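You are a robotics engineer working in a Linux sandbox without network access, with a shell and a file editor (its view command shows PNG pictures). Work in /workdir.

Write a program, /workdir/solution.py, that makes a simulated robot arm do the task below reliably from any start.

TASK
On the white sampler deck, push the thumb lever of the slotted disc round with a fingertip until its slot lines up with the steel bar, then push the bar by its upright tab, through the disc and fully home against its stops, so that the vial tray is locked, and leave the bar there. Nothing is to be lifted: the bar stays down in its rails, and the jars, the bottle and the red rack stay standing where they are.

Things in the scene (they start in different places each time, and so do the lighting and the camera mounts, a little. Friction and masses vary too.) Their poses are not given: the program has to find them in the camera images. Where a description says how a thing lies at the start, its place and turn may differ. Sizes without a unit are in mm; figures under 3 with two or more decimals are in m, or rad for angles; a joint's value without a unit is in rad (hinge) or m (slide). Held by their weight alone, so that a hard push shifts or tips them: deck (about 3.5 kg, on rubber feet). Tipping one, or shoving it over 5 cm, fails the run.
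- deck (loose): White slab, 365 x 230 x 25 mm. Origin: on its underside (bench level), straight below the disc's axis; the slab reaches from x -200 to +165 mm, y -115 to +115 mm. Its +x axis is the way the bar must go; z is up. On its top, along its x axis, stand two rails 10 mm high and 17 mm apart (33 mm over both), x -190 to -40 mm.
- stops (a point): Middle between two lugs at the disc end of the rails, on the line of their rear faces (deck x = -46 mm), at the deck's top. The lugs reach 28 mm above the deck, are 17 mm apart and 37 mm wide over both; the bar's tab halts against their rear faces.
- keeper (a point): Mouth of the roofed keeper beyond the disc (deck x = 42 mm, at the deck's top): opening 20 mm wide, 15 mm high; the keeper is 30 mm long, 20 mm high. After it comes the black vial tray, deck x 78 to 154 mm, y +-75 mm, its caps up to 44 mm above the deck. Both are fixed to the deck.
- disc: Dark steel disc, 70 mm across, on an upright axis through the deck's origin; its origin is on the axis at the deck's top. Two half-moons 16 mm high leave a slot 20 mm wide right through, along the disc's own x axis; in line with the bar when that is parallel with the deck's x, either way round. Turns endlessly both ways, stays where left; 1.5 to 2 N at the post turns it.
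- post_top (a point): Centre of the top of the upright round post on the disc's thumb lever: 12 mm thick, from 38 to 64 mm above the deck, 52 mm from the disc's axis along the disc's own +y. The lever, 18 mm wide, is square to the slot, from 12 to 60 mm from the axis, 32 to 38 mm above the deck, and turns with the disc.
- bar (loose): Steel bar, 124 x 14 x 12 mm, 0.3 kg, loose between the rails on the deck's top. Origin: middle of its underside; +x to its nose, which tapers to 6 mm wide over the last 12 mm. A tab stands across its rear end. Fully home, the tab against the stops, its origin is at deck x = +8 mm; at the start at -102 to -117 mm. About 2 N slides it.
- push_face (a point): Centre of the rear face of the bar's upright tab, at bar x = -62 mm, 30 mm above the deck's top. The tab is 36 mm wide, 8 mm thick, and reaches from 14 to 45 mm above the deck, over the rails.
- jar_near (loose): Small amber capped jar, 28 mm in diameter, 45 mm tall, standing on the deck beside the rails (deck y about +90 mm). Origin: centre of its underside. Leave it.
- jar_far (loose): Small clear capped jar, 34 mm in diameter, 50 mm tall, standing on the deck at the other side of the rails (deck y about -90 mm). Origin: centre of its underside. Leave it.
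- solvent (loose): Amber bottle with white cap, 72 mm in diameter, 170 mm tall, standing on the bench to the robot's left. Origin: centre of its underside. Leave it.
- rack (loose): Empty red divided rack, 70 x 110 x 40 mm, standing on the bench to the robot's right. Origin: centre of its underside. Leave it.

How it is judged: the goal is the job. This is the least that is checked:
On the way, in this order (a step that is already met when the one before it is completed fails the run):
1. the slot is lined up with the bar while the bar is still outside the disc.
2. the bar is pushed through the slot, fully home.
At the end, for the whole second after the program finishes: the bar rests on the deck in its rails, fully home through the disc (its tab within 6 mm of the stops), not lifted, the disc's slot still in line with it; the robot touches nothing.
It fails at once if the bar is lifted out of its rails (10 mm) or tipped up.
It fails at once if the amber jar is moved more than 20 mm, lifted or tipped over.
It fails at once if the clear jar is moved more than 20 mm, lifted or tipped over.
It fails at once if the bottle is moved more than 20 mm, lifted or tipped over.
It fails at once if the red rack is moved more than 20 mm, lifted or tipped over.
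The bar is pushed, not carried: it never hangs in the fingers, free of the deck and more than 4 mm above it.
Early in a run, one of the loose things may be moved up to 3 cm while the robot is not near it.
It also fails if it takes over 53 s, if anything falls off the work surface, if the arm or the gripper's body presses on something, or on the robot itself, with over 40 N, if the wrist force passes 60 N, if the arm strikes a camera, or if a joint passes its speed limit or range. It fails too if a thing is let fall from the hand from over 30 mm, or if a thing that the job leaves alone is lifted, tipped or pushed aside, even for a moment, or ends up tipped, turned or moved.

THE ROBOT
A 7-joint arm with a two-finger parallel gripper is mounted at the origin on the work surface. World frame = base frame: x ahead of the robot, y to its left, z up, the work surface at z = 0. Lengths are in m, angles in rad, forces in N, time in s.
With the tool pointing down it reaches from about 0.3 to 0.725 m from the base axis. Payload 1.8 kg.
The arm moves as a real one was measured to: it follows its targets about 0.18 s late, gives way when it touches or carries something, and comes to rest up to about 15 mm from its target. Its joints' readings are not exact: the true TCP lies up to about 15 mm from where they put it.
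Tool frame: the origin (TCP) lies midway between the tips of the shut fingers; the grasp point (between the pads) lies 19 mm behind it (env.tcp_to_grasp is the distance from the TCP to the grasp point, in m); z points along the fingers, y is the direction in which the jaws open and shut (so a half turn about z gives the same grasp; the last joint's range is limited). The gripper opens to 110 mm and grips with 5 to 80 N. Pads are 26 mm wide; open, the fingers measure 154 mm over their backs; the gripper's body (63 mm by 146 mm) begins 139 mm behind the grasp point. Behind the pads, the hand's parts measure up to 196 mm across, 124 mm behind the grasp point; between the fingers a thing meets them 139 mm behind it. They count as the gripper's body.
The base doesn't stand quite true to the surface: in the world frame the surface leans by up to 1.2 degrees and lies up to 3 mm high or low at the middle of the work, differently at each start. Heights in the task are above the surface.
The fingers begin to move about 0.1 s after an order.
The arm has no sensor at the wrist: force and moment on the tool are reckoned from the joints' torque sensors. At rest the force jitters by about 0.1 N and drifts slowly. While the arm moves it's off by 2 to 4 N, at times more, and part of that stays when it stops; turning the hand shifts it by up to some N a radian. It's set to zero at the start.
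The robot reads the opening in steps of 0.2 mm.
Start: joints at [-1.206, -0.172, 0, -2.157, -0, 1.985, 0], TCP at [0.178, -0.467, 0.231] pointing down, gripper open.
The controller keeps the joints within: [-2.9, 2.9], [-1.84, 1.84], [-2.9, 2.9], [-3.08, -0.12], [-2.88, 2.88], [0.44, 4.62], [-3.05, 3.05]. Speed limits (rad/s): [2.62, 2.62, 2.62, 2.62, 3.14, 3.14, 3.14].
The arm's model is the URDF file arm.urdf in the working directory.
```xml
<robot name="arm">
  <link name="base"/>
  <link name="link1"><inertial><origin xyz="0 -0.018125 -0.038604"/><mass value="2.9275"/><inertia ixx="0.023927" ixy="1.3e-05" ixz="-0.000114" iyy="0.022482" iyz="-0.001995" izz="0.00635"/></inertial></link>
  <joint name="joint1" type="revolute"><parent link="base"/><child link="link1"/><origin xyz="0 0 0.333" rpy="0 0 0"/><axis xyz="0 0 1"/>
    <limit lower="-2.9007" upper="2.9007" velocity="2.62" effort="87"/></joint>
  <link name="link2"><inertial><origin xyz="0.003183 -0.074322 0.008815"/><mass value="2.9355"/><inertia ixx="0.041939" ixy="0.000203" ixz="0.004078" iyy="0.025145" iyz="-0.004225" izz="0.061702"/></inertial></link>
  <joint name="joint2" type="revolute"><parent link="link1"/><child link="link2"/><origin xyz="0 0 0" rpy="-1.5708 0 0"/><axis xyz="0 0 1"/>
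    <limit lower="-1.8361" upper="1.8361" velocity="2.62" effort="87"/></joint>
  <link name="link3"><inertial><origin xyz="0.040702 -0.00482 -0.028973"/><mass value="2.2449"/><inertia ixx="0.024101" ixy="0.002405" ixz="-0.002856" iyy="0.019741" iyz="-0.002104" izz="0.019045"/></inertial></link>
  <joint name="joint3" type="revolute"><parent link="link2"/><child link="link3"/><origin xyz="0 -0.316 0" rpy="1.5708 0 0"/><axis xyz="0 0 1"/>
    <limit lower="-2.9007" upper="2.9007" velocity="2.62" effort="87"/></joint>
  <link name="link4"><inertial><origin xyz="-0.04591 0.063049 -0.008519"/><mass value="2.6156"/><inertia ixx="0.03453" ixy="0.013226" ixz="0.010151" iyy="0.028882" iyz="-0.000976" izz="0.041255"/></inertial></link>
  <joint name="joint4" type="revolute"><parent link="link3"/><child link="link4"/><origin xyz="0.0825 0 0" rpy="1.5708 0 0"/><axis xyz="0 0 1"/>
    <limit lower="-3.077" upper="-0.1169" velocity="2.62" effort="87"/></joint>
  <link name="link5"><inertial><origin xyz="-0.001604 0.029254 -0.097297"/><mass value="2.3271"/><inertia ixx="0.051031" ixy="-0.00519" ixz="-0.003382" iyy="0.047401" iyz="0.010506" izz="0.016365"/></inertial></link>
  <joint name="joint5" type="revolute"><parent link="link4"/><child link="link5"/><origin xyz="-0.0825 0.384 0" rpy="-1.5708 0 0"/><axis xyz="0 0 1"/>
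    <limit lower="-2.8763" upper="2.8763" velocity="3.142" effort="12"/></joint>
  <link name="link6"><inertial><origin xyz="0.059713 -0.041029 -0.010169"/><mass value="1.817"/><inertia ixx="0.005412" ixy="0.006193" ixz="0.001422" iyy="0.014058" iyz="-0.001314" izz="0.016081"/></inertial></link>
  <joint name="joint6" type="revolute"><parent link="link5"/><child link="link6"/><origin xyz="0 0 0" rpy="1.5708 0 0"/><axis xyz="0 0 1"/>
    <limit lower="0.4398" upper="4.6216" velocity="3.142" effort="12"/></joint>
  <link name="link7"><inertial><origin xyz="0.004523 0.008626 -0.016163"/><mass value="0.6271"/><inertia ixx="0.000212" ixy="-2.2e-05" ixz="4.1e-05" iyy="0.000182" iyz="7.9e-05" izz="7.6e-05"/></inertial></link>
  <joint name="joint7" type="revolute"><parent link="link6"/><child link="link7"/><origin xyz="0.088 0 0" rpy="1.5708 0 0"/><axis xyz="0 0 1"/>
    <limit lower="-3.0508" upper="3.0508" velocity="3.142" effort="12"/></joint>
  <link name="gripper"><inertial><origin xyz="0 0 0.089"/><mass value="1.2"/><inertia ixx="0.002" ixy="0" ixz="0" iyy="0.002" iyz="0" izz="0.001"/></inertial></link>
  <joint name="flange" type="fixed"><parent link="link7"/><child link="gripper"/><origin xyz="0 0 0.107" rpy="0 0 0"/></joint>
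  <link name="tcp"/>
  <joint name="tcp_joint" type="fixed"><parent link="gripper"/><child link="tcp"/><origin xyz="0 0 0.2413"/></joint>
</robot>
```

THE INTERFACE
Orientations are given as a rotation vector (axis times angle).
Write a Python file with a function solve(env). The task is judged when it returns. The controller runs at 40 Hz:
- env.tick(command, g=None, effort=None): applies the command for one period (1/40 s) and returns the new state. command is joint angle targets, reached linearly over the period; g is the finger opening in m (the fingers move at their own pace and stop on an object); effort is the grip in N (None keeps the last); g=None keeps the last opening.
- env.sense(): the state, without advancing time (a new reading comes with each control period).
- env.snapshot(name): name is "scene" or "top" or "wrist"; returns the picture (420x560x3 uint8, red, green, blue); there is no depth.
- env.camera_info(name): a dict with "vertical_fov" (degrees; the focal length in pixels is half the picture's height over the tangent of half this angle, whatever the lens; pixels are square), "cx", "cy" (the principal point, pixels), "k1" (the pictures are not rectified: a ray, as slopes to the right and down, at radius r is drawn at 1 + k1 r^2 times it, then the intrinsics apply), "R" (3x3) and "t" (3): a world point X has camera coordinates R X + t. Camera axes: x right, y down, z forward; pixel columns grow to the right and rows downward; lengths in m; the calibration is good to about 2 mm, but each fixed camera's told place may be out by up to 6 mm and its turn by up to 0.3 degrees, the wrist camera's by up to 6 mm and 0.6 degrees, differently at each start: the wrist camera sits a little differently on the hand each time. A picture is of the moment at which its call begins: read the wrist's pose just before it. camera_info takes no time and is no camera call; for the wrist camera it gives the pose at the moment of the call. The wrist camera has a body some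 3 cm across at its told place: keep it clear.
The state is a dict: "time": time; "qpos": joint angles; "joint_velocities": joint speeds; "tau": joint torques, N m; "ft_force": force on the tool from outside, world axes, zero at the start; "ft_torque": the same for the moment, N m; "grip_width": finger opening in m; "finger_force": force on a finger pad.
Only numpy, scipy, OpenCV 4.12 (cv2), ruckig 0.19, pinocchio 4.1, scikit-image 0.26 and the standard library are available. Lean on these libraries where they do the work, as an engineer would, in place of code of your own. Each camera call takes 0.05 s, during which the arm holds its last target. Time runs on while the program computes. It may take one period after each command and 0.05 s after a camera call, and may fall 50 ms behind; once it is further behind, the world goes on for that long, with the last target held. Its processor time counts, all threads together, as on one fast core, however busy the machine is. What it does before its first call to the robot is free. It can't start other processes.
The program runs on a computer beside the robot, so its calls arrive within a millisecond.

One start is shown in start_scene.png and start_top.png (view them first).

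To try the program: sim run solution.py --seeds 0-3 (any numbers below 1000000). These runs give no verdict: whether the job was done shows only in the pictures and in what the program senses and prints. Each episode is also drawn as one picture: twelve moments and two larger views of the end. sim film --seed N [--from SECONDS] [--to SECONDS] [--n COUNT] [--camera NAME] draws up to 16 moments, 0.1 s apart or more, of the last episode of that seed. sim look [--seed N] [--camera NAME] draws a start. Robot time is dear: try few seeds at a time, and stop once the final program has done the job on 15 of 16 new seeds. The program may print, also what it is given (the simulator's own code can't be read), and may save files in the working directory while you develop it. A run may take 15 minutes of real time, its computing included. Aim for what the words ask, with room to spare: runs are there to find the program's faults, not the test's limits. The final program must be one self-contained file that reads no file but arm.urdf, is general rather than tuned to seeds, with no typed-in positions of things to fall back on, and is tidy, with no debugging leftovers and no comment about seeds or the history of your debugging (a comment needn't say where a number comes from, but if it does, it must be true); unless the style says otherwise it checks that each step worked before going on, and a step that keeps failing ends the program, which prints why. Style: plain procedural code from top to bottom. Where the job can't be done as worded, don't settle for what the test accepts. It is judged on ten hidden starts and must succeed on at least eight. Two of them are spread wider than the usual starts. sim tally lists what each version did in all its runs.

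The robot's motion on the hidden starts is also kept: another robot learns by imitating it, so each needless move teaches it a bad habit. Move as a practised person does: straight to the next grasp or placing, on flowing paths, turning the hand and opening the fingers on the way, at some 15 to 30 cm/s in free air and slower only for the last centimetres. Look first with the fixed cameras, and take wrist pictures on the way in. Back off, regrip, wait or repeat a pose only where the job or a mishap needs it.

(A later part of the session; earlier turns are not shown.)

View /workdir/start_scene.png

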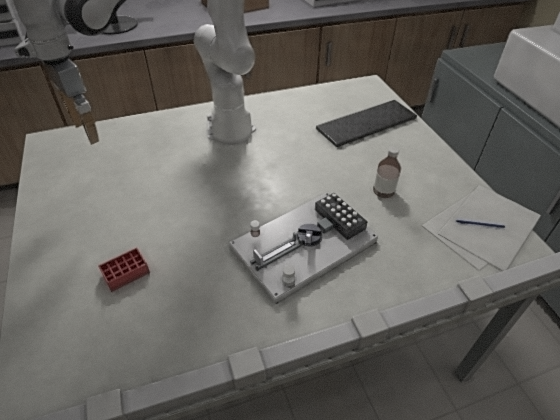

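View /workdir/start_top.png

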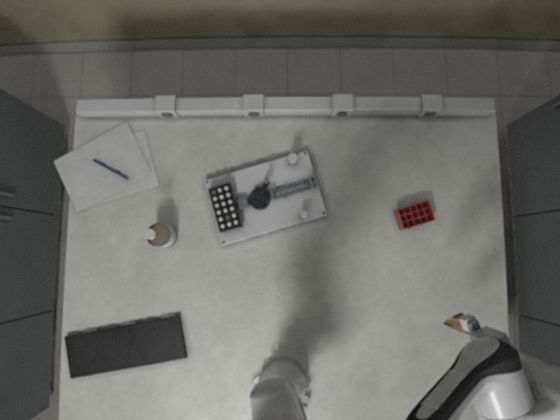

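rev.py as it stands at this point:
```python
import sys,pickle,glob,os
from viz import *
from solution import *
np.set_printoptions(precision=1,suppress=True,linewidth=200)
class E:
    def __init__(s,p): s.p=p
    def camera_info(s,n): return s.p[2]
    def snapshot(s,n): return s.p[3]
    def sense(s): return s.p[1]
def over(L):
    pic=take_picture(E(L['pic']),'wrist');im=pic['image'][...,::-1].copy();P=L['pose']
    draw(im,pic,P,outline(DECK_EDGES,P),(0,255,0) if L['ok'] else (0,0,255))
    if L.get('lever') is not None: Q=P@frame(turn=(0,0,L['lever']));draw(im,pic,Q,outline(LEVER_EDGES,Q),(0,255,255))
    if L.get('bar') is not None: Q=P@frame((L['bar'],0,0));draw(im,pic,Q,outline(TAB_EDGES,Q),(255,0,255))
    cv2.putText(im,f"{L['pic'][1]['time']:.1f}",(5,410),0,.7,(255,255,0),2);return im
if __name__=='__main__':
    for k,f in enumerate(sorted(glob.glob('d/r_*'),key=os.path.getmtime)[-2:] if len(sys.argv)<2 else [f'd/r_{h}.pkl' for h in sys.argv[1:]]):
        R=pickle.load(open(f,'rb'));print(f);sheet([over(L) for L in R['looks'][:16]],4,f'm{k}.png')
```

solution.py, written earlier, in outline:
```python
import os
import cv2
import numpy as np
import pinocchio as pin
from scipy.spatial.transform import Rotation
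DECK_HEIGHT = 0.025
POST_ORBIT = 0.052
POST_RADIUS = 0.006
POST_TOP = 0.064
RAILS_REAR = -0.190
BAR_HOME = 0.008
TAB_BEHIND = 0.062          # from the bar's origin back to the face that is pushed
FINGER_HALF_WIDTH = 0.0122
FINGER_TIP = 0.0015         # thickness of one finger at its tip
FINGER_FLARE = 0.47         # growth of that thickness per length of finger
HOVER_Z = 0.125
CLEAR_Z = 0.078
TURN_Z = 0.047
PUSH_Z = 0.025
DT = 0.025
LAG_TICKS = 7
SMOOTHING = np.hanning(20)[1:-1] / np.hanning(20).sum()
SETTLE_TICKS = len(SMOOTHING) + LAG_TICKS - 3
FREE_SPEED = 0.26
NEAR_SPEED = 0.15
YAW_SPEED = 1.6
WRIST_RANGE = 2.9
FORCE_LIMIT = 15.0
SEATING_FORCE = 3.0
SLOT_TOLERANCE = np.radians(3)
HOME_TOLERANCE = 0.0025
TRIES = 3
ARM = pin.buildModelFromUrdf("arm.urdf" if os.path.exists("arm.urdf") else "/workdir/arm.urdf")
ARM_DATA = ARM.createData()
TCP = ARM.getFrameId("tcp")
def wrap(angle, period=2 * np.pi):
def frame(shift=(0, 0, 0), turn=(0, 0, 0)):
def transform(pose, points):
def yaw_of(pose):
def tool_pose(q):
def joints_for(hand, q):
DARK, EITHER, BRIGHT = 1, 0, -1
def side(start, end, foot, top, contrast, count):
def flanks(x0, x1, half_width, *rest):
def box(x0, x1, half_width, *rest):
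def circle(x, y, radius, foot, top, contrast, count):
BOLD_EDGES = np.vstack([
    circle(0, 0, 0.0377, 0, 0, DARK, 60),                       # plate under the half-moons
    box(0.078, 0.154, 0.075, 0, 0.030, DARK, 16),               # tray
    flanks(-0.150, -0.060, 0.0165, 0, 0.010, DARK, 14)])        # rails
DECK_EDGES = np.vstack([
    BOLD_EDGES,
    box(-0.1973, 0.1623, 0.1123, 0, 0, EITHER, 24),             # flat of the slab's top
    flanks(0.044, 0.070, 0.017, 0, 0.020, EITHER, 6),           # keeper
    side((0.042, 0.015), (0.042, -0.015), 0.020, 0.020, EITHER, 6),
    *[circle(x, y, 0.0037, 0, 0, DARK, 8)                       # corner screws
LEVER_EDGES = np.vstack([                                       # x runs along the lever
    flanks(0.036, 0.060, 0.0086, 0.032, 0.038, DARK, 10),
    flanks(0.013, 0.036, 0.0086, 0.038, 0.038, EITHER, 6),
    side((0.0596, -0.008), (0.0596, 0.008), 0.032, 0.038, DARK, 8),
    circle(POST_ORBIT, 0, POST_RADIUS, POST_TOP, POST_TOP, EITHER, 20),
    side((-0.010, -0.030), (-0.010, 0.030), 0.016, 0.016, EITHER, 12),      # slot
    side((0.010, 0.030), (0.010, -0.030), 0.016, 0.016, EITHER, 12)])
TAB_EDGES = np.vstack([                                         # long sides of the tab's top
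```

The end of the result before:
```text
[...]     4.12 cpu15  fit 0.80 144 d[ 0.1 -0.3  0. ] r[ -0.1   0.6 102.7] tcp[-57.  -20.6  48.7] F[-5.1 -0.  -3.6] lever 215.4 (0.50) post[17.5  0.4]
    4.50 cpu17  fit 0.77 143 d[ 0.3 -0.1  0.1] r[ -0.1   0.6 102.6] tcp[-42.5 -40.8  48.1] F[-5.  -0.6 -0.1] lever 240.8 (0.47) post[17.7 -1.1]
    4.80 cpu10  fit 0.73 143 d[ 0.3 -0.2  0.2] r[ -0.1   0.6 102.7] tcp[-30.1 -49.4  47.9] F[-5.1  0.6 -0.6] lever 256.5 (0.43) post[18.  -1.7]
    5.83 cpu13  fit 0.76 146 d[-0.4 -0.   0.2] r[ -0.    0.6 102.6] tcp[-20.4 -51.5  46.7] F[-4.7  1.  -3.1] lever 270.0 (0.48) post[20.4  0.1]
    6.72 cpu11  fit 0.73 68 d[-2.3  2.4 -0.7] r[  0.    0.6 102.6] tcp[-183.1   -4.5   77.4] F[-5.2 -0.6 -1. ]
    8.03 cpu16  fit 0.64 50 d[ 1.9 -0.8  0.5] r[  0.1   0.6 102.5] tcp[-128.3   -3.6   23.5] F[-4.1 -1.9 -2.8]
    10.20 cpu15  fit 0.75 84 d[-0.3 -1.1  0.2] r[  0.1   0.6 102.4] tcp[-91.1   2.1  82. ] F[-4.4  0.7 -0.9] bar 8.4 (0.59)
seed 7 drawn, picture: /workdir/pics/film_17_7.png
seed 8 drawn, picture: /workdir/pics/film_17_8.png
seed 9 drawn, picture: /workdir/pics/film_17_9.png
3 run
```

```bash
cd /workdir; sed -n '/^def survey/,$p' solution.py; awk 'length>100' solution.py; sim run solution.py --seeds 1000-1007
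```

```text
def survey(env):
    """Deck pose and lever angle from the fixed cameras."""
    top, scene = take_picture(env, "top"), take_picture(env, "scene")
    deck = find_deck(top)
    angles = np.radians(np.arange(0, 360, 2))
    spread = np.array([0.01, 0.01, 0.001, 0.003, 0.003, 0.04])
    scores = 0
    for picture in (scene, top):
        pose = picture["view"] @ deck
        pose, _, _ = fit_pose(picture, pose, outline(BOLD_EDGES, pose), spread, (6, 3))
        pose, _, _ = fit_pose(picture, pose, outline(DECK_EDGES, pose), spread, (2, 2))
        scores = scores + placement_scores(picture, pose, LEVER_EDGES, angles, 0.0)
    return np.linalg.inv(top["view"]) @ pose, angles[scores.argmax()]


def calibrate_wrist(env):
    """Tool-to-camera pose, corrected by where the open fingertips appear."""
    state = env.sense()
    picture = take_picture(env, "wrist")
    picture["shade"] = shade_of(picture["image"][..., 2])      # the fingers are darkest in blue
    edges = finger_outline(state["grip_width"])
    pose = search_pose(picture, picture["view"] @ tool_pose(state["qpos"]), edges, 0.012, 0.001)
    spread = np.array([0.005, 0.005, 0.004, 0.001, 0.001, 0.007])
    pose, share, _ = fit_pose(picture, pose, edges, spread, (7, 4, 2, 2))
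    if share < 0.4:
        raise RuntimeError("the fingertips were not found in the wrist picture")
    return pose


def lever_in_sight(run):
    """Whether the disc and its post should now be in the wrist picture, clear of the fingers."""
    to_tool = np.linalg.inv(tool_pose(run["state"]["qpos"])) @ run["deck"]
    post = [POST_ORBIT * np.cos(run["lever"]), POST_ORBIT * np.sin(run["lever"]), POST_TOP]
    local = transform(run["mount"], [*transform(to_tool, [[0, 0, 0], post]),
                                     [FINGER_HALF_WIDTH, 0, 0]])
    *things, fingertip = local[:, :2] / local[:, 2:]
    return all(abs(right) < 0.45 and -0.33 < down < fingertip[1] - 0.04 + 0.4 * abs(right)
               for right, down in things)


def look(run, wide=False):
    """Update the deck's pose from a wrist picture, without stopping the arm.

    Returns the picture, or None if the deck was not recognised in it.
    """
    tick(run, ahead=1)
    tool = tool_pose(run["state"]["qpos"])
    picture = take_picture(run["env"], "wrist")
    view = run["mount"] @ np.linalg.inv(tool)

    front = FINGER_HALF_WIDTH + 0.001
    edge = [[front, FINGER_TIP + 0.002 + FINGER_FLARE * up, -up] for up in (0, 0.05, 0.12)]
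    fingers = project(picture, run["mount"], np.r_[edge, np.multiply(edge, [1, -1, 1])[::-1]])
    cv2.fillPoly(picture["hidden"], [np.rint(fingers).astype(np.int32)], 1)
    picture["hidden"][int(fingers[:, 1].max()):] = 1

    pose = view @ run["deck"]
    spread = np.array([0.003, 0.003, 0.002, 0.004, 0.004, 0.01])
    if wide:
        spread = np.array([0.005, 0.005, 0.005, 0.008, 0.008, 0.02])
        pose = search_pose(picture, pose, outline(BOLD_EDGES, pose), 0.051, 0.003,
                           np.radians(np.arange(-12, 13, 3)))
        pose = search_pose(picture, pose, outline(DECK_EDGES, pose), 0.008, 0.002,
                           np.radians([-3, -1.5, 0, 1.5, 3]), np.arange(-0.021, 0.022, 0.007))
    pose, share, count = fit_pose(picture, pose, outline(DECK_EDGES, pose), spread, (7, 4, 2.5, 2))
    if share < 0.5 or count < 35:
        return None
    run["deck"] = np.linalg.inv(view) @ pose
    picture["deck"] = pose
    picture["tool"] = np.linalg.inv(pose) @ run["mount"]
    return picture


def read_lever(picture, expected, within=np.radians(12)):
    """Direction of the lever in the deck frame, or None if no direction stands out.

    A direction far from the expected one needs stronger evidence.
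    """
    if picture is None:
        return None
    angles = expected + np.radians(np.arange(-180, 180))
    scores = placement_scores(picture, picture["deck"], LEVER_EDGES, angles, 0.0)
    scores -= 0.08 * (np.abs(angles - expected) > within)
    best = angles[scores.argmax()]
    rival = scores[np.abs(wrap(angles - best)) > np.radians(15)].max()
    if scores.max() < max(rival + 0.05, 0.25):
        return None
    angles = best + np.radians(np.arange(-1.5, 1.5, 0.1))
    return angles[placement_scores(picture, picture["deck"], LEVER_EDGES, angles, 0.0).argmax()]


def read_bar(picture, expected):
    """Deck x of the bar, or None if its tab does not show near the expected place."""
    if picture is None:
        return None
    places = min(expected, BAR_HOME - 0.002) + np.arange(-0.003, 0.0045, 0.0002)
    scores = placement_scores(picture, picture["deck"], TAB_EDGES, 0.0, places)
    return places[scores.argmax()] if scores.max() > 0.25 else None


# ---------------------------------------------------------------- motion
# run["route"] holds one world hand pose per control period, along straight legs. The arm is
# sent a moving average of it, which rounds the corners and eases every change of speed or plan.

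def route_index(run):
    return int(round((run["env"].sense()["time"] - run["start"]) / DT))


def smoothed(run, index):
    last = len(run["route"]) - 1
    return SMOOTHING @ [run["route"][min(max(index - i, 0), last)] for i in range(len(SMOOTHING))]


def hand_on_deck(run):
    """The hand's present pose in the deck frame."""
    place = transform(np.linalg.inv(run["deck"]), tool_pose(run["state"]["qpos"])[:3, 3])
    return np.r_[place, smoothed(run, route_index(run))[3] - yaw_of(run["deck"])]


def plan(run, legs):
    """Replace the rest of the route by legs of (hand pose on the deck, speed).

    Returns the route index at which each leg ends.
    """
    route, now = run["route"], route_index(run)
    route.extend([route[-1]] * (now + 1 - len(route)))
    del route[now + 1:]
    ends = []
    for hand, speed in legs:
        goal = np.r_[transform(run["deck"], hand[:3]), hand[3] + yaw_of(run["deck"])]
        change = goal - route[-1]
        duration = max(np.linalg.norm(change[:3]) / speed, abs(change[3]) / YAW_SPEED)
        route.extend(np.linspace(route[-1], goal, max(int(round(duration / DT)), 1) + 1)[1:])
        ends.append(len(route) - 1)
    return ends


def tick(run, ahead=0):
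    """One control period. The target is taken some periods ahead if it is about to be held."""
    now = route_index(run)
    place = tool_pose(run["env"].sense()["qpos"])[:3, 3]

    # PI feedback against the joints' friction; the integral acts mainly at low speed.
    due = smoothed(run, now - LAG_TICKS)[:3]
    speed = np.linalg.norm(smoothed(run, now)[:3] - due) / (LAG_TICKS * DT)
    error = np.clip(due - place, -0.008, 0.008)
    run["bias"] = np.clip(run["bias"] + 4 * DT * error / (1 + (speed / 0.08) ** 2), -0.015, 0.015)
    hand = smoothed(run, now + 1 + ahead) + np.r_[run["bias"] + 0.9 * error, 0]
    run["q"] = joints_for(hand, run["q"])
    run["state"] = run["env"].tick(run["q"], 0.0, 30.0)

    # The force reading drifts with the arm's pose, so its zero follows it in free air.
    run["force"] += 0.4 * (run["state"]["ft_force"] - run["force"])
    if place[2] - run["deck"][2, 3] > POST_TOP + 0.005:
        run["force_zero"] += 0.1 * (run["force"] - run["force_zero"])


def blocked(run):
    return np.linalg.norm(run["force"] - run["force_zero"]) > FORCE_LIMIT


def follow(run, until, guarded=True):
    """Follow the route up to an index. False if the hand is blocked."""
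    while route_index(run) < until:
        tick(run)
        if guarded and blocked(run):
            return False
    return True


def back_off(run, height):
    """Legs that take the fingers back from what they push, and up."""
    x, y, z, yaw = hand_on_deck(run)
    return [((x - back * np.cos(yaw), y - back * np.sin(yaw), up, yaw), speed)
            for back, up, speed in ((0.018, z, 0.09), (0.030, max(height, z), NEAR_SPEED))]


def recover(run):
    """Drop the route where the hand is, rise clear of the deck and look at it afresh."""
    yaw = smoothed(run, route_index(run))[3]
    run["route"] = [np.r_[tool_pose(run["state"]["qpos"])[:3, 3], yaw]]
    run["start"], run["bias"] = run["env"].sense()["time"], np.zeros(3)
    ends = plan(run, back_off(run, HOVER_Z))
    follow(run, ends[-1] + SETTLE_TICKS, guarded=False)
    return look(run, wide=True)


# ---------------------------------------------------------------- turning the disc

def slot_error(lever):
    return wrap(lever - np.pi / 2, np.pi)


def choose_turn(run):
    """The shortest turn that lines the slot up and that the wrist can follow."""
    lever, deck = run["lever"], run["deck"]
    post = transform(deck, [POST_ORBIT * np.cos(lever), POST_ORBIT * np.sin(lever), 0])
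    neutral = np.arctan2(post[1], post[0]) - yaw_of(deck)       # yaw with the last joint at zero
    shortest = -slot_error(lever)
    options = []
    for sweep in (shortest, shortest - np.copysign(np.pi, shortest)):
        way = np.copysign(1, sweep)
        end_yaw = neutral + wrap(lever + sweep + way * np.pi / 2 - neutral)
        square = end_yaw - sweep                                # pushing square to the lever
        start_yaw = np.clip(square + way * min(abs(sweep) / 2, np.radians(25)),
                            neutral - WRIST_RANGE, neutral + WRIST_RANGE)
        awkward = abs(start_yaw - square) > np.radians(40) or abs(end_yaw - neutral) > WRIST_RANGE
        effort = abs(sweep) + 0.2 * abs(start_yaw - hand_on_deck(run)[3])
        options.append(((awkward, effort), {"from": lever, "sweep": sweep, "start_yaw": start_yaw,
                                            "end_yaw": end_yaw,
                                            "reach": FINGER_HALF_WIDTH + POST_RADIUS}))
    return min(options, key=lambda option: option[0])[1]


def behind_post(turn, share, gap=0.0, height=TURN_Z):
    """Hand pose, a gap behind the post, when a share of the turn is done."""
    angle = turn["from"] + share * turn["sweep"]
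    yaw = turn["start_yaw"] + share * (turn["end_yaw"] - turn["start_yaw"])
    place = POST_ORBIT * np.exp(1j * angle) - (turn["reach"] + gap) * np.exp(1j * yaw)
    return np.array([place.real, place.imag, height, yaw])


def approach_post(run, gap, height, speed, wide):
    """Head for a place above and behind the post until the wrist camera has read the lever."""
    for attempt in range(TRIES):
        extra = 0.020 * max(attempt - 1, 0)                     # last try: stand further off
        ends = plan(run, [(behind_post(choose_turn(run), 0, gap + extra, height + extra), speed)])
        clear = follow(run, ends[0] + (SETTLE_TICKS if attempt else -4))
        while clear and not lever_in_sight(run) and route_index(run) < ends[0] + SETTLE_TICKS:
            clear = follow(run, route_index(run) + 1)
        if not clear:
            return False
        lever = read_lever(look(run, wide or attempt > 0), run["lever"])
        if lever is not None:
            run["lever"] = lever
            return True
    return False


def sweep_post(run):
    """Come down behind the post and push it round. False if the hand is blocked."""
    turn = choose_turn(run)
    length = abs(turn["sweep"]) * POST_ORBIT
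    shares = np.linspace(0, 1, int(length / 0.004) + 2)
    legs = [(behind_post(turn, 0, 0.013, CLEAR_Z), NEAR_SPEED), (behind_post(turn, 0, 0.011), 0.10)]
    while len(shares):
        arc = [(behind_post(turn, share), 0.06 if (1 - share) * length > 0.006 else 0.025)
               for share in shares]
        ends = np.array(plan(run, legs + arc)[len(legs):])
        if not follow(run, min(ends[0] + 10, ends[-1])):
            return False

        # Once the post is moving, measure how far ahead of the TCP it rides.
        picture = look(run)
        lever = read_lever(picture, turn["from"] + turn["sweep"] / 2, abs(turn["sweep"]) / 2 + 0.3)
        if lever is not None and abs(lever - turn["from"]) > np.radians(3):
            post = [POST_ORBIT * np.cos(lever), POST_ORBIT * np.sin(lever), TURN_Z]
            reach = transform(np.linalg.inv(picture["tool"]), post)[0]
            turn["reach"] += np.clip(reach - turn["reach"], -0.002, 0.002) / 2
        legs, shares = [], shares[ends > route_index(run)]
    run["lever"] = turn["from"] + turn["sweep"]

    # The arm runs behind its route: let it all but arrive before it is called away.
    goal = behind_post(turn, 1)
    forward = [np.cos(goal[3]), np.sin(goal[3])]
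    deadline = plan(run, [(goal, 0.025)])[0] + SETTLE_TICKS
    while (goal - hand_on_deck(run))[:2] @ forward > 0.001 and route_index(run) < deadline:
        tick(run)
        if blocked(run):
            return False
    return True


def line_up_slot(run):
    """Turn the disc, and check the slot while the hand is leaving for the bar."""
    for _ in range(TRIES):
        seen = approach_post(run, 0.020, HOVER_Z, FREE_SPEED, wide=True)
        if seen and abs(slot_error(run["lever"])) < SLOT_TOLERANCE:
            return
        seen = seen and approach_post(run, 0.014, CLEAR_Z + 0.005, NEAR_SPEED, wide=False)
        if seen and sweep_post(run):
            ends = plan(run, back_off(run, CLEAR_Z) + [(behind_tab(None, CLEAR_Z), FREE_SPEED)])
            follow(run, ends[0] + 10, guarded=False)
            picture = look(run)
        else:
            picture = recover(run)
        lever = read_lever(picture, run["lever"])
        if lever is not None:
            run["lever"] = lever
            if abs(slot_error(lever)) < SLOT_TOLERANCE:
                return
    follow(run, len(run["route"]) + SETTLE_TICKS)
    raise RuntimeError("the slot was not seen to line up with the bar")


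# ---------------------------------------------------------------- pushing the bar

def behind_tab(bar, height, gap=0.0):
    """Hand pose a gap behind the tab of a bar at this deck x, or (None) behind the rails."""
    face = RAILS_REAR - 0.002 if bar is None else bar - TAB_BEHIND - gap
    return np.array([face - FINGER_HALF_WIDTH, 0, height, 0])


def slide_bar(run, bar):
    """Come down behind the tab and push it onto its stops. False if blocked on the way."""
    ends = plan(run, [(behind_tab(bar, CLEAR_Z, 0.013), FREE_SPEED),
                      (behind_tab(bar, PUSH_Z, 0.013), NEAR_SPEED)])
    if not follow(run, ends[-1] - 2):
        return False
    look(run)
    if bar is None or bar < BAR_HOME - 0.030:
        ends = plan(run, [(behind_tab(bar, PUSH_Z, 0.013) + [0.025, 0, 0, 0], 0.06),
                          (behind_tab(BAR_HOME, PUSH_Z, 0.010), 0.11)])
        if not follow(run, ends[-1] - 3):
            return False
        look(run)

    # Aim a little past the stops, and finish as soon as they are felt.
    ends = plan(run, [(behind_tab(BAR_HOME, PUSH_Z, -0.005), 0.03)])
    near_stops = behind_tab(BAR_HOME, PUSH_Z, 0.002)[0]
    sliding = [-run["force"] @ run["deck"][:3, 0]]
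    while route_index(run) < ends[0] + SETTLE_TICKS:
        tick(run)
        resistance = -run["force"] @ run["deck"][:3, 0]
        if hand_on_deck(run)[0] < near_stops:
            sliding.append(resistance)
        elif resistance > np.median(sliding) + SEATING_FORCE:
            break
        if blocked(run):
            return False
    return True


def push_bar_home(run):
    """Push the bar, leave it, and check in a wrist picture that it is home. Returns its deck x."""
    bar = None
    for _ in range(TRIES):
        clear = slide_bar(run, bar)
        reached = tool_pose(run["state"]["qpos"])[:3, 3]
        if clear:
            ends = plan(run, back_off(run, CLEAR_Z))
            follow(run, ends[-1] + SETTLE_TICKS, guarded=False)
            picture = look(run)
        else:
            picture = recover(run)
        fingers = transform(np.linalg.inv(run["deck"]), reached)[0]
        bar = read_bar(picture, fingers + FINGER_HALF_WIDTH + TAB_BEHIND)
        if bar is not None and BAR_HOME - bar < HOME_TOLERANCE:
            return bar
        lever = read_lever(picture, run["lever"])
        if lever is not None and abs(slot_error(lever)) > 3 * SLOT_TOLERANCE:
            raise RuntimeError("the disc has turned out of line and blocks the bar")
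    raise RuntimeError("the bar was not seen to reach its stops")


def solve(env):
    try:
        mount = calibrate_wrist(env)
        deck, lever = survey(env)
        state = env.sense()
        tool = tool_pose(state["qpos"])
        run = {"env": env, "state": state, "q": state["qpos"], "start": state["time"],
               "route": [np.r_[tool[:3, 3], yaw_of(tool)]], "bias": np.zeros(3),
               "force": np.zeros(3), "force_zero": np.zeros(3),
               "mount": mount, "deck": deck, "lever": lever}
        line_up_slot(run)
        print(f"slot lined up, {np.degrees(slot_error(run['lever'])):+.1f} degrees off")
        bar = push_bar_home(run)
        print(f"bar home, its tab measured {1000 * (BAR_HOME - bar):+.1f} mm from the stops")
    except RuntimeError as reason:
        print(f"stopped: {reason}")
seed 1000: ran (12.25 s, 0.07 s of it while the program computed)
  peaks (forces smoothed over 0.04 s; joint_speed as a share of its limit): {'wrist_N': 5.38, 'joint_speed': 0.26}
  printed:
    slot lined up, +0.3 degrees off
    bar home, its tab measured -0.6 mm from the stops
seed 1001: ran (10.9 s, 0.07 s of it while the program computed)
  peaks (forces smoothed over 0.04 s; joint_speed as a share of its limit): {'wrist_N': 5.39, 'joint_speed': 0.46}
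  printed:
    slot lined up, +0.8 degrees off
    bar home, its tab measured -0.8 mm from the stops
seed 1002: ran (11.37 s, 0.07 s of it while the program computed)
  peaks (forces smoothed over 0.04 s; joint_speed as a share of its limit): {'wrist_N': 5.24, 'joint_speed': 0.43}
  printed:
    slot lined up, -0.1 degrees off
    bar home, its tab measured -1.2 mm from the stops
seed 1003: ran (11.15 s, 0.07 s of it while the program computed)
  peaks (forces smoothed over 0.04 s; joint_speed as a share of its limit): {'wrist_N': 4.27, 'joint_speed': 0.25}
  printed:
    slot lined up, -0.4 degrees off
    bar home, its tab measured -0.6 mm from the stops
seed 1004: ran (11.47 s)
  peaks (forces smoothed over 0.04 s; joint_speed as a share of its limit): {'wrist_N': 5.06, 'joint_speed': 0.42}
  printed:
    slot lined up, +0.1 degrees off
    bar home, its tab measured -0.0 mm from the stops
seed 1005: ran (11.55 s)
  peaks (forces smoothed over 0.04 s; joint_speed as a share of its limit): {'wrist_N': 6.87, 'joint_speed': 0.23}
  printed:
    slot lined up, +0.6 degrees off
    bar home, its tab measured +0.2 mm from the stops
seed 1006: ran (11.28 s, 0.06 s of it while the program computed)
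  peaks (forces smoothed over 0.04 s; joint_speed as a share of its limit): {'wrist_N': 4.8, 'joint_speed': 0.23}
  printed:
    slot lined up, +0.2 degrees off
    bar home, its tab measured -0.0 mm from the stops
seed 1007: ran (11.1 s, 0.05 s of it while the program computed)
  peaks (forces smoothed over 0.04 s; joint_speed as a share of its limit): {'wrist_N': 4.71, 'joint_speed': 0.23}
  printed:
    slot lined up, +0.1 degrees off
    bar home, its tab measured -0.2 mm from the stops
seed 1000 drawn, picture: /workdir/pics/film_25_1000.png
seed 1001 drawn, picture: /workdir/pics/film_25_1001.png
seed 1002 drawn, picture: /workdir/pics/film_25_1002.png
seed 1003 drawn, picture: /workdir/pics/film_25_1003.png
seed 1004 drawn, picture: /workdir/pics/film_25_1004.png
seed 1005 drawn, picture: /workdir/pics/film_25_1005.png
seed 1006 drawn, picture: /workdir/pics/film_25_1006.png
seed 1007 drawn, picture: /workdir/pics/film_25_1007.png
8 run
```

```bash
cd /workdir; sim run solution.py --seeds 1008-1015 | grep -v 'drawn\|printed'; python - <<'E'
from rev import *
fs=sorted(glob.glob('pics/film_*_10??.png'),key=lambda f:f[-8:])
ims=[cv2.imread(f) for f in fs]
sheet([np.hstack([i[675:975,110:500],np.vstack([i[50:200,30:230],i[500:650,930:1130]])]) for i in ims],4,'m.png')
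import solution as S
q0=np.array([-1.206,-.172,0,-2.157,0,1.985,0]);T=tool_pose(q0);h0=np.r_[T[:3,3],yaw_of(T)];rng=np.random.default_rng(1);bad=0;vmax=0;sw=0
for k in range(400):
    d=frame((rng.uniform(.38,.68),rng.uniform(-.2,.28),.025),(0,0,np.radians(rng.uniform(45,135))));l=np.radians(rng.uniform(100,260))
    S.hand_on_deck=lambda r:np.r_[0,0,0,h0[3]-yaw_of(d)]
    t=choose_turn(dict(deck=d,lever=l));q=q0;h=h0;e=0;sw=max(sw,abs(t['sweep']))
    for w in[behind_post(t,0,.02,HOVER_Z),*[behind_post(t,u) for u in(0,.5,1)],behind_tab(None,PUSH_Z),behind_tab(BAR_HOME,PUSH_Z)]:
        g=np.r_[transform(d,w[:3]),w[3]+yaw_of(d)];n=int(max(np.linalg.norm((g-h)[:3])/.26,abs(g-h)[3]/1.6)/.05)+1
        for x in np.linspace(h,g,n+1)[1:]:
            p=q;q=joints_for(x,q);e=max(e,np.linalg.norm(tool_pose(q)[:3,3]-x[:3]));vmax=max(vmax,(abs(q-p)/.05/ARM.velocityLimit).max())
        h=g
    bad+=e>.001
print('unreachable',bad,'speed share',vmax,'max sweep',np.degrees(sw))
E
sim tally
```

View /workdir/m.png

```text
seed 1008: ran (11.06 s, 0.06 s of it while the program computed)
  peaks (forces smoothed over 0.04 s; joint_speed as a share of its limit): {'wrist_N': 5.14, 'joint_speed': 0.38}
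    slot lined up, -0.3 degrees off
    bar home, its tab measured -0.6 mm from the stops
seed 1009: ran (10.84 s, 0.07 s of it while the program computed)
  peaks (forces smoothed over 0.04 s; joint_speed as a share of its limit): {'wrist_N': 6.0, 'joint_speed': 0.26}
    slot lined up, +0.1 degrees off
    bar home, its tab measured -0.6 mm from the stops
seed 1010: ran (11.27 s, 0.05 s of it while the program computed)
  peaks (forces smoothed over 0.04 s; joint_speed as a share of its limit): {'wrist_N': 5.47, 'joint_speed': 0.27}
    slot lined up, +0.3 degrees off
    bar home, its tab measured -0.2 mm from the stops
seed 1011: ran (10.82 s, 0.07 s of it while the program computed)
  peaks (forces smoothed over 0.04 s; joint_speed as a share of its limit): {'wrist_N': 5.64, 'joint_speed': 0.31}
    slot lined up, +0.9 degrees off
    bar home, its tab measured -0.0 mm from the stops
seed 1012: ran (11.56 s, 0.06 s of it while the program computed)
  peaks (forces smoothed over 0.04 s; joint_speed as a share of its limit): {'wrist_N': 4.23, 'joint_speed': 0.24}
    slot lined up, -0.2 degrees off
    bar home, its tab measured -1.2 mm from the stops
seed 1013: ran (11.23 s, 0.06 s of it while the program computed)
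  peaks (forces smoothed over 0.04 s; joint_speed as a share of its limit): {'wrist_N': 4.84, 'joint_speed': 0.22}
    slot lined up, -0.4 degrees off
    bar home, its tab measured -0.2 mm from the stops
seed 1014: ran (11.69 s, 0.07 s of it while the program computed)
  peaks (forces smoothed over 0.04 s; joint_speed as a share of its limit): {'wrist_N': 4.47, 'joint_speed': 0.23}
    slot lined up, -0.4 degrees off
    bar home, its tab measured -1.0 mm from the stops
seed 1015: ran (11.34 s, 0.07 s of it while the program computed)
  peaks (forces smoothed over 0.04 s; joint_speed as a share of its limit): {'wrist_N': 5.6, 'joint_speed': 0.25}
    slot lined up, +1.4 degrees off
    bar home, its tab measured -0.0 mm from the stops
8 run
unreachable 7 speed share 13.489074983758954 max sweep 117.24188511956174
version 1, probe0.py: 3 runs, on seeds 0-2; peak wrist force 0 N, highest fall 0 mm, largest shift of a thing to be left alone 0 mm
version 2, probe1.py: 2 runs, on seeds 0-1; peak wrist force 1 N, highest fall 0 mm, largest shift of a thing to be left alone 0 mm
version 3, dev.py: 2 runs, on seeds 0-1; peak wrist force 4 N, highest fall 0 mm, largest shift of a thing to be left alone 0 mm
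version 4, dev.py: 4 runs, on seeds 1-4; peak wrist force 5 N, highest fall 0 mm, largest shift of a thing to be left alone 0 mm
version 5, fault.py: 2 runs, on seeds 5-6; peak wrist force 5 N, highest fall 0 mm, largest shift of a thing to be left alone 0 mm
version 6, fault.py: 1 runs, on seeds 5; peak wrist force 6 N, highest fall 0 mm, largest shift of a thing to be left alone 0 mm
version 7, dev.py: 3 runs, on seeds 7-9; peak wrist force 6 N, highest fall 0 mm, largest shift of a thing to be left alone 0 mm
version 8, solution.py as it stands: 16 runs, on seeds 1000-1015; peak wrist force 7 N, highest fall 0 mm, largest shift of a thing to be left alone 0 mm
```

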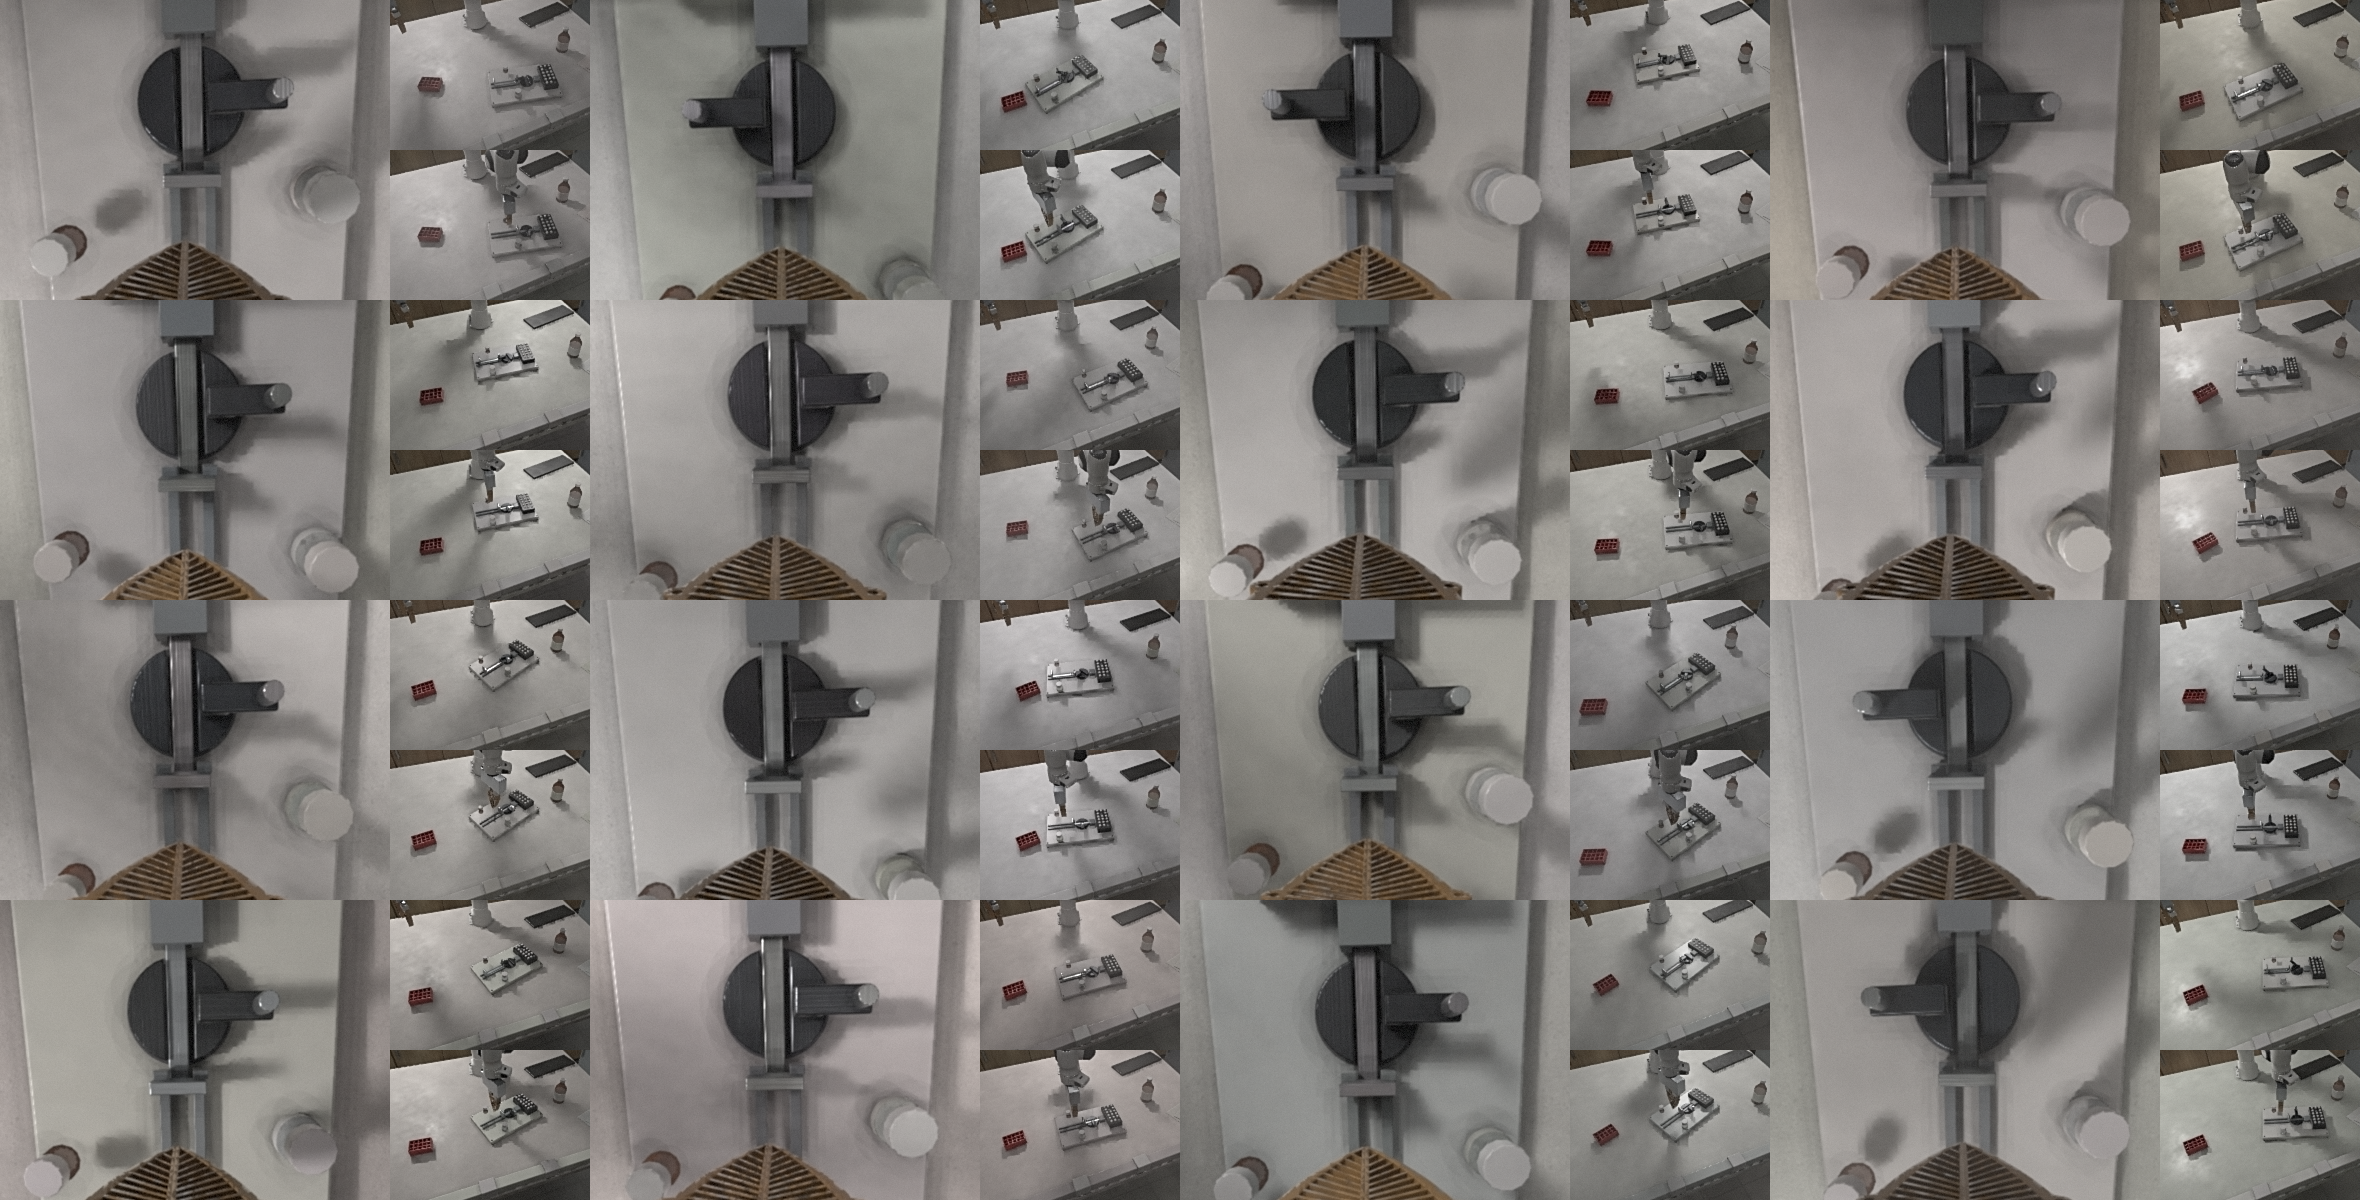

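```bash
cd /workdir; python - <<'E'
from solution import *
import solution as S
q0=np.array([-1.206,-.172,0,-2.157,0,1.985,0]);T=tool_pose(q0);h0=np.r_[T[:3,3],yaw_of(T)];rng=np.random.default_rng(1);R=[]
for k in range(400):
    d=frame((rng.uniform(.38,.68),rng.uniform(-.2,.28),.025),(0,0,np.radians(rng.uniform(45,135))));l=np.radians(rng.uniform(100,260))
    S.hand_on_deck=lambda r:np.r_[0,0,0,h0[3]-yaw_of(d)]
    t=choose_turn(dict(deck=d,lever=l));q=q0;h=h0;e=v=0;r=[]
    for w in[behind_post(t,0,.02,HOVER_Z),*[behind_post(t,u) for u in(0,.5,1)],behind_tab(None,PUSH_Z),behind_tab(BAR_HOME,PUSH_Z)]:
        g=np.r_[transform(d,w[:3]),w[3]+yaw_of(d)];n=int(max(np.linalg.norm((g-h)[:3])/.26,abs(g-h)[3]/1.6)/.05)+1;r.append(np.hypot(*g[:2]))
        for x in np.linspace(h,g,n+1)[1:]:
            p=q;q=joints_for(x,q);e=max(e,np.linalg.norm(tool_pose(q)[:3,3]-x[:3]));v=max(v,(abs(q-p)/.05/ARM.velocityLimit).max())
        h=g
    R.append((min(r),max(r),e,v))
R=np.array(R);print(R[(R[:,2]>.001)|(R[:,3]>.9)].round(3));m=(R[:,0]>.3)&(R[:,1]<.725);print(m.sum(),R[m].max(0).round(4))
E
rm -rf d m.png m0.png m1.png a.py b.py c.py ba.py st.py tr.py off.py rev.py viz.py lib0.py probe?.py dev.py fault.py hooks.py f.txt __pycache__; ls; sim tally | tail -1
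```

```text
[[6.2900e-01 8.0800e-01 4.0000e-03 2.1420e+00]
 [7.0200e-01 8.1100e-01 3.8200e-01 1.3489e+01]
 [6.9900e-01 7.9800e-01 0.0000e+00 1.2140e+00]
 [6.6400e-01 8.1900e-01 4.1000e-01 5.6580e+00]
 [6.7500e-01 8.0300e-01 0.0000e+00 1.8170e+00]
 [7.3700e-01 8.5300e-01 1.6200e-01 8.5470e+00]
 [6.4400e-01 7.8900e-01 0.0000e+00 9.2700e-01]
 [6.5400e-01 8.1300e-01 4.1200e-01 6.5650e+00]
 [2.6000e-01 4.1800e-01 7.1000e-02 6.0600e-01]
 [2.7300e-01 4.3500e-01 4.4000e-02 5.3500e-01]]
356 [0.6787 0.7236 0.     0.6402]
arm.urdf
pics
solution.py
start_scene.png
start_top.png
version 8, solution.py as it stands: 16 runs, on seeds 1000-1015; peak wrist force 7 N, highest fall 0 mm, largest shift of a thing to be left alone 0 mm
```

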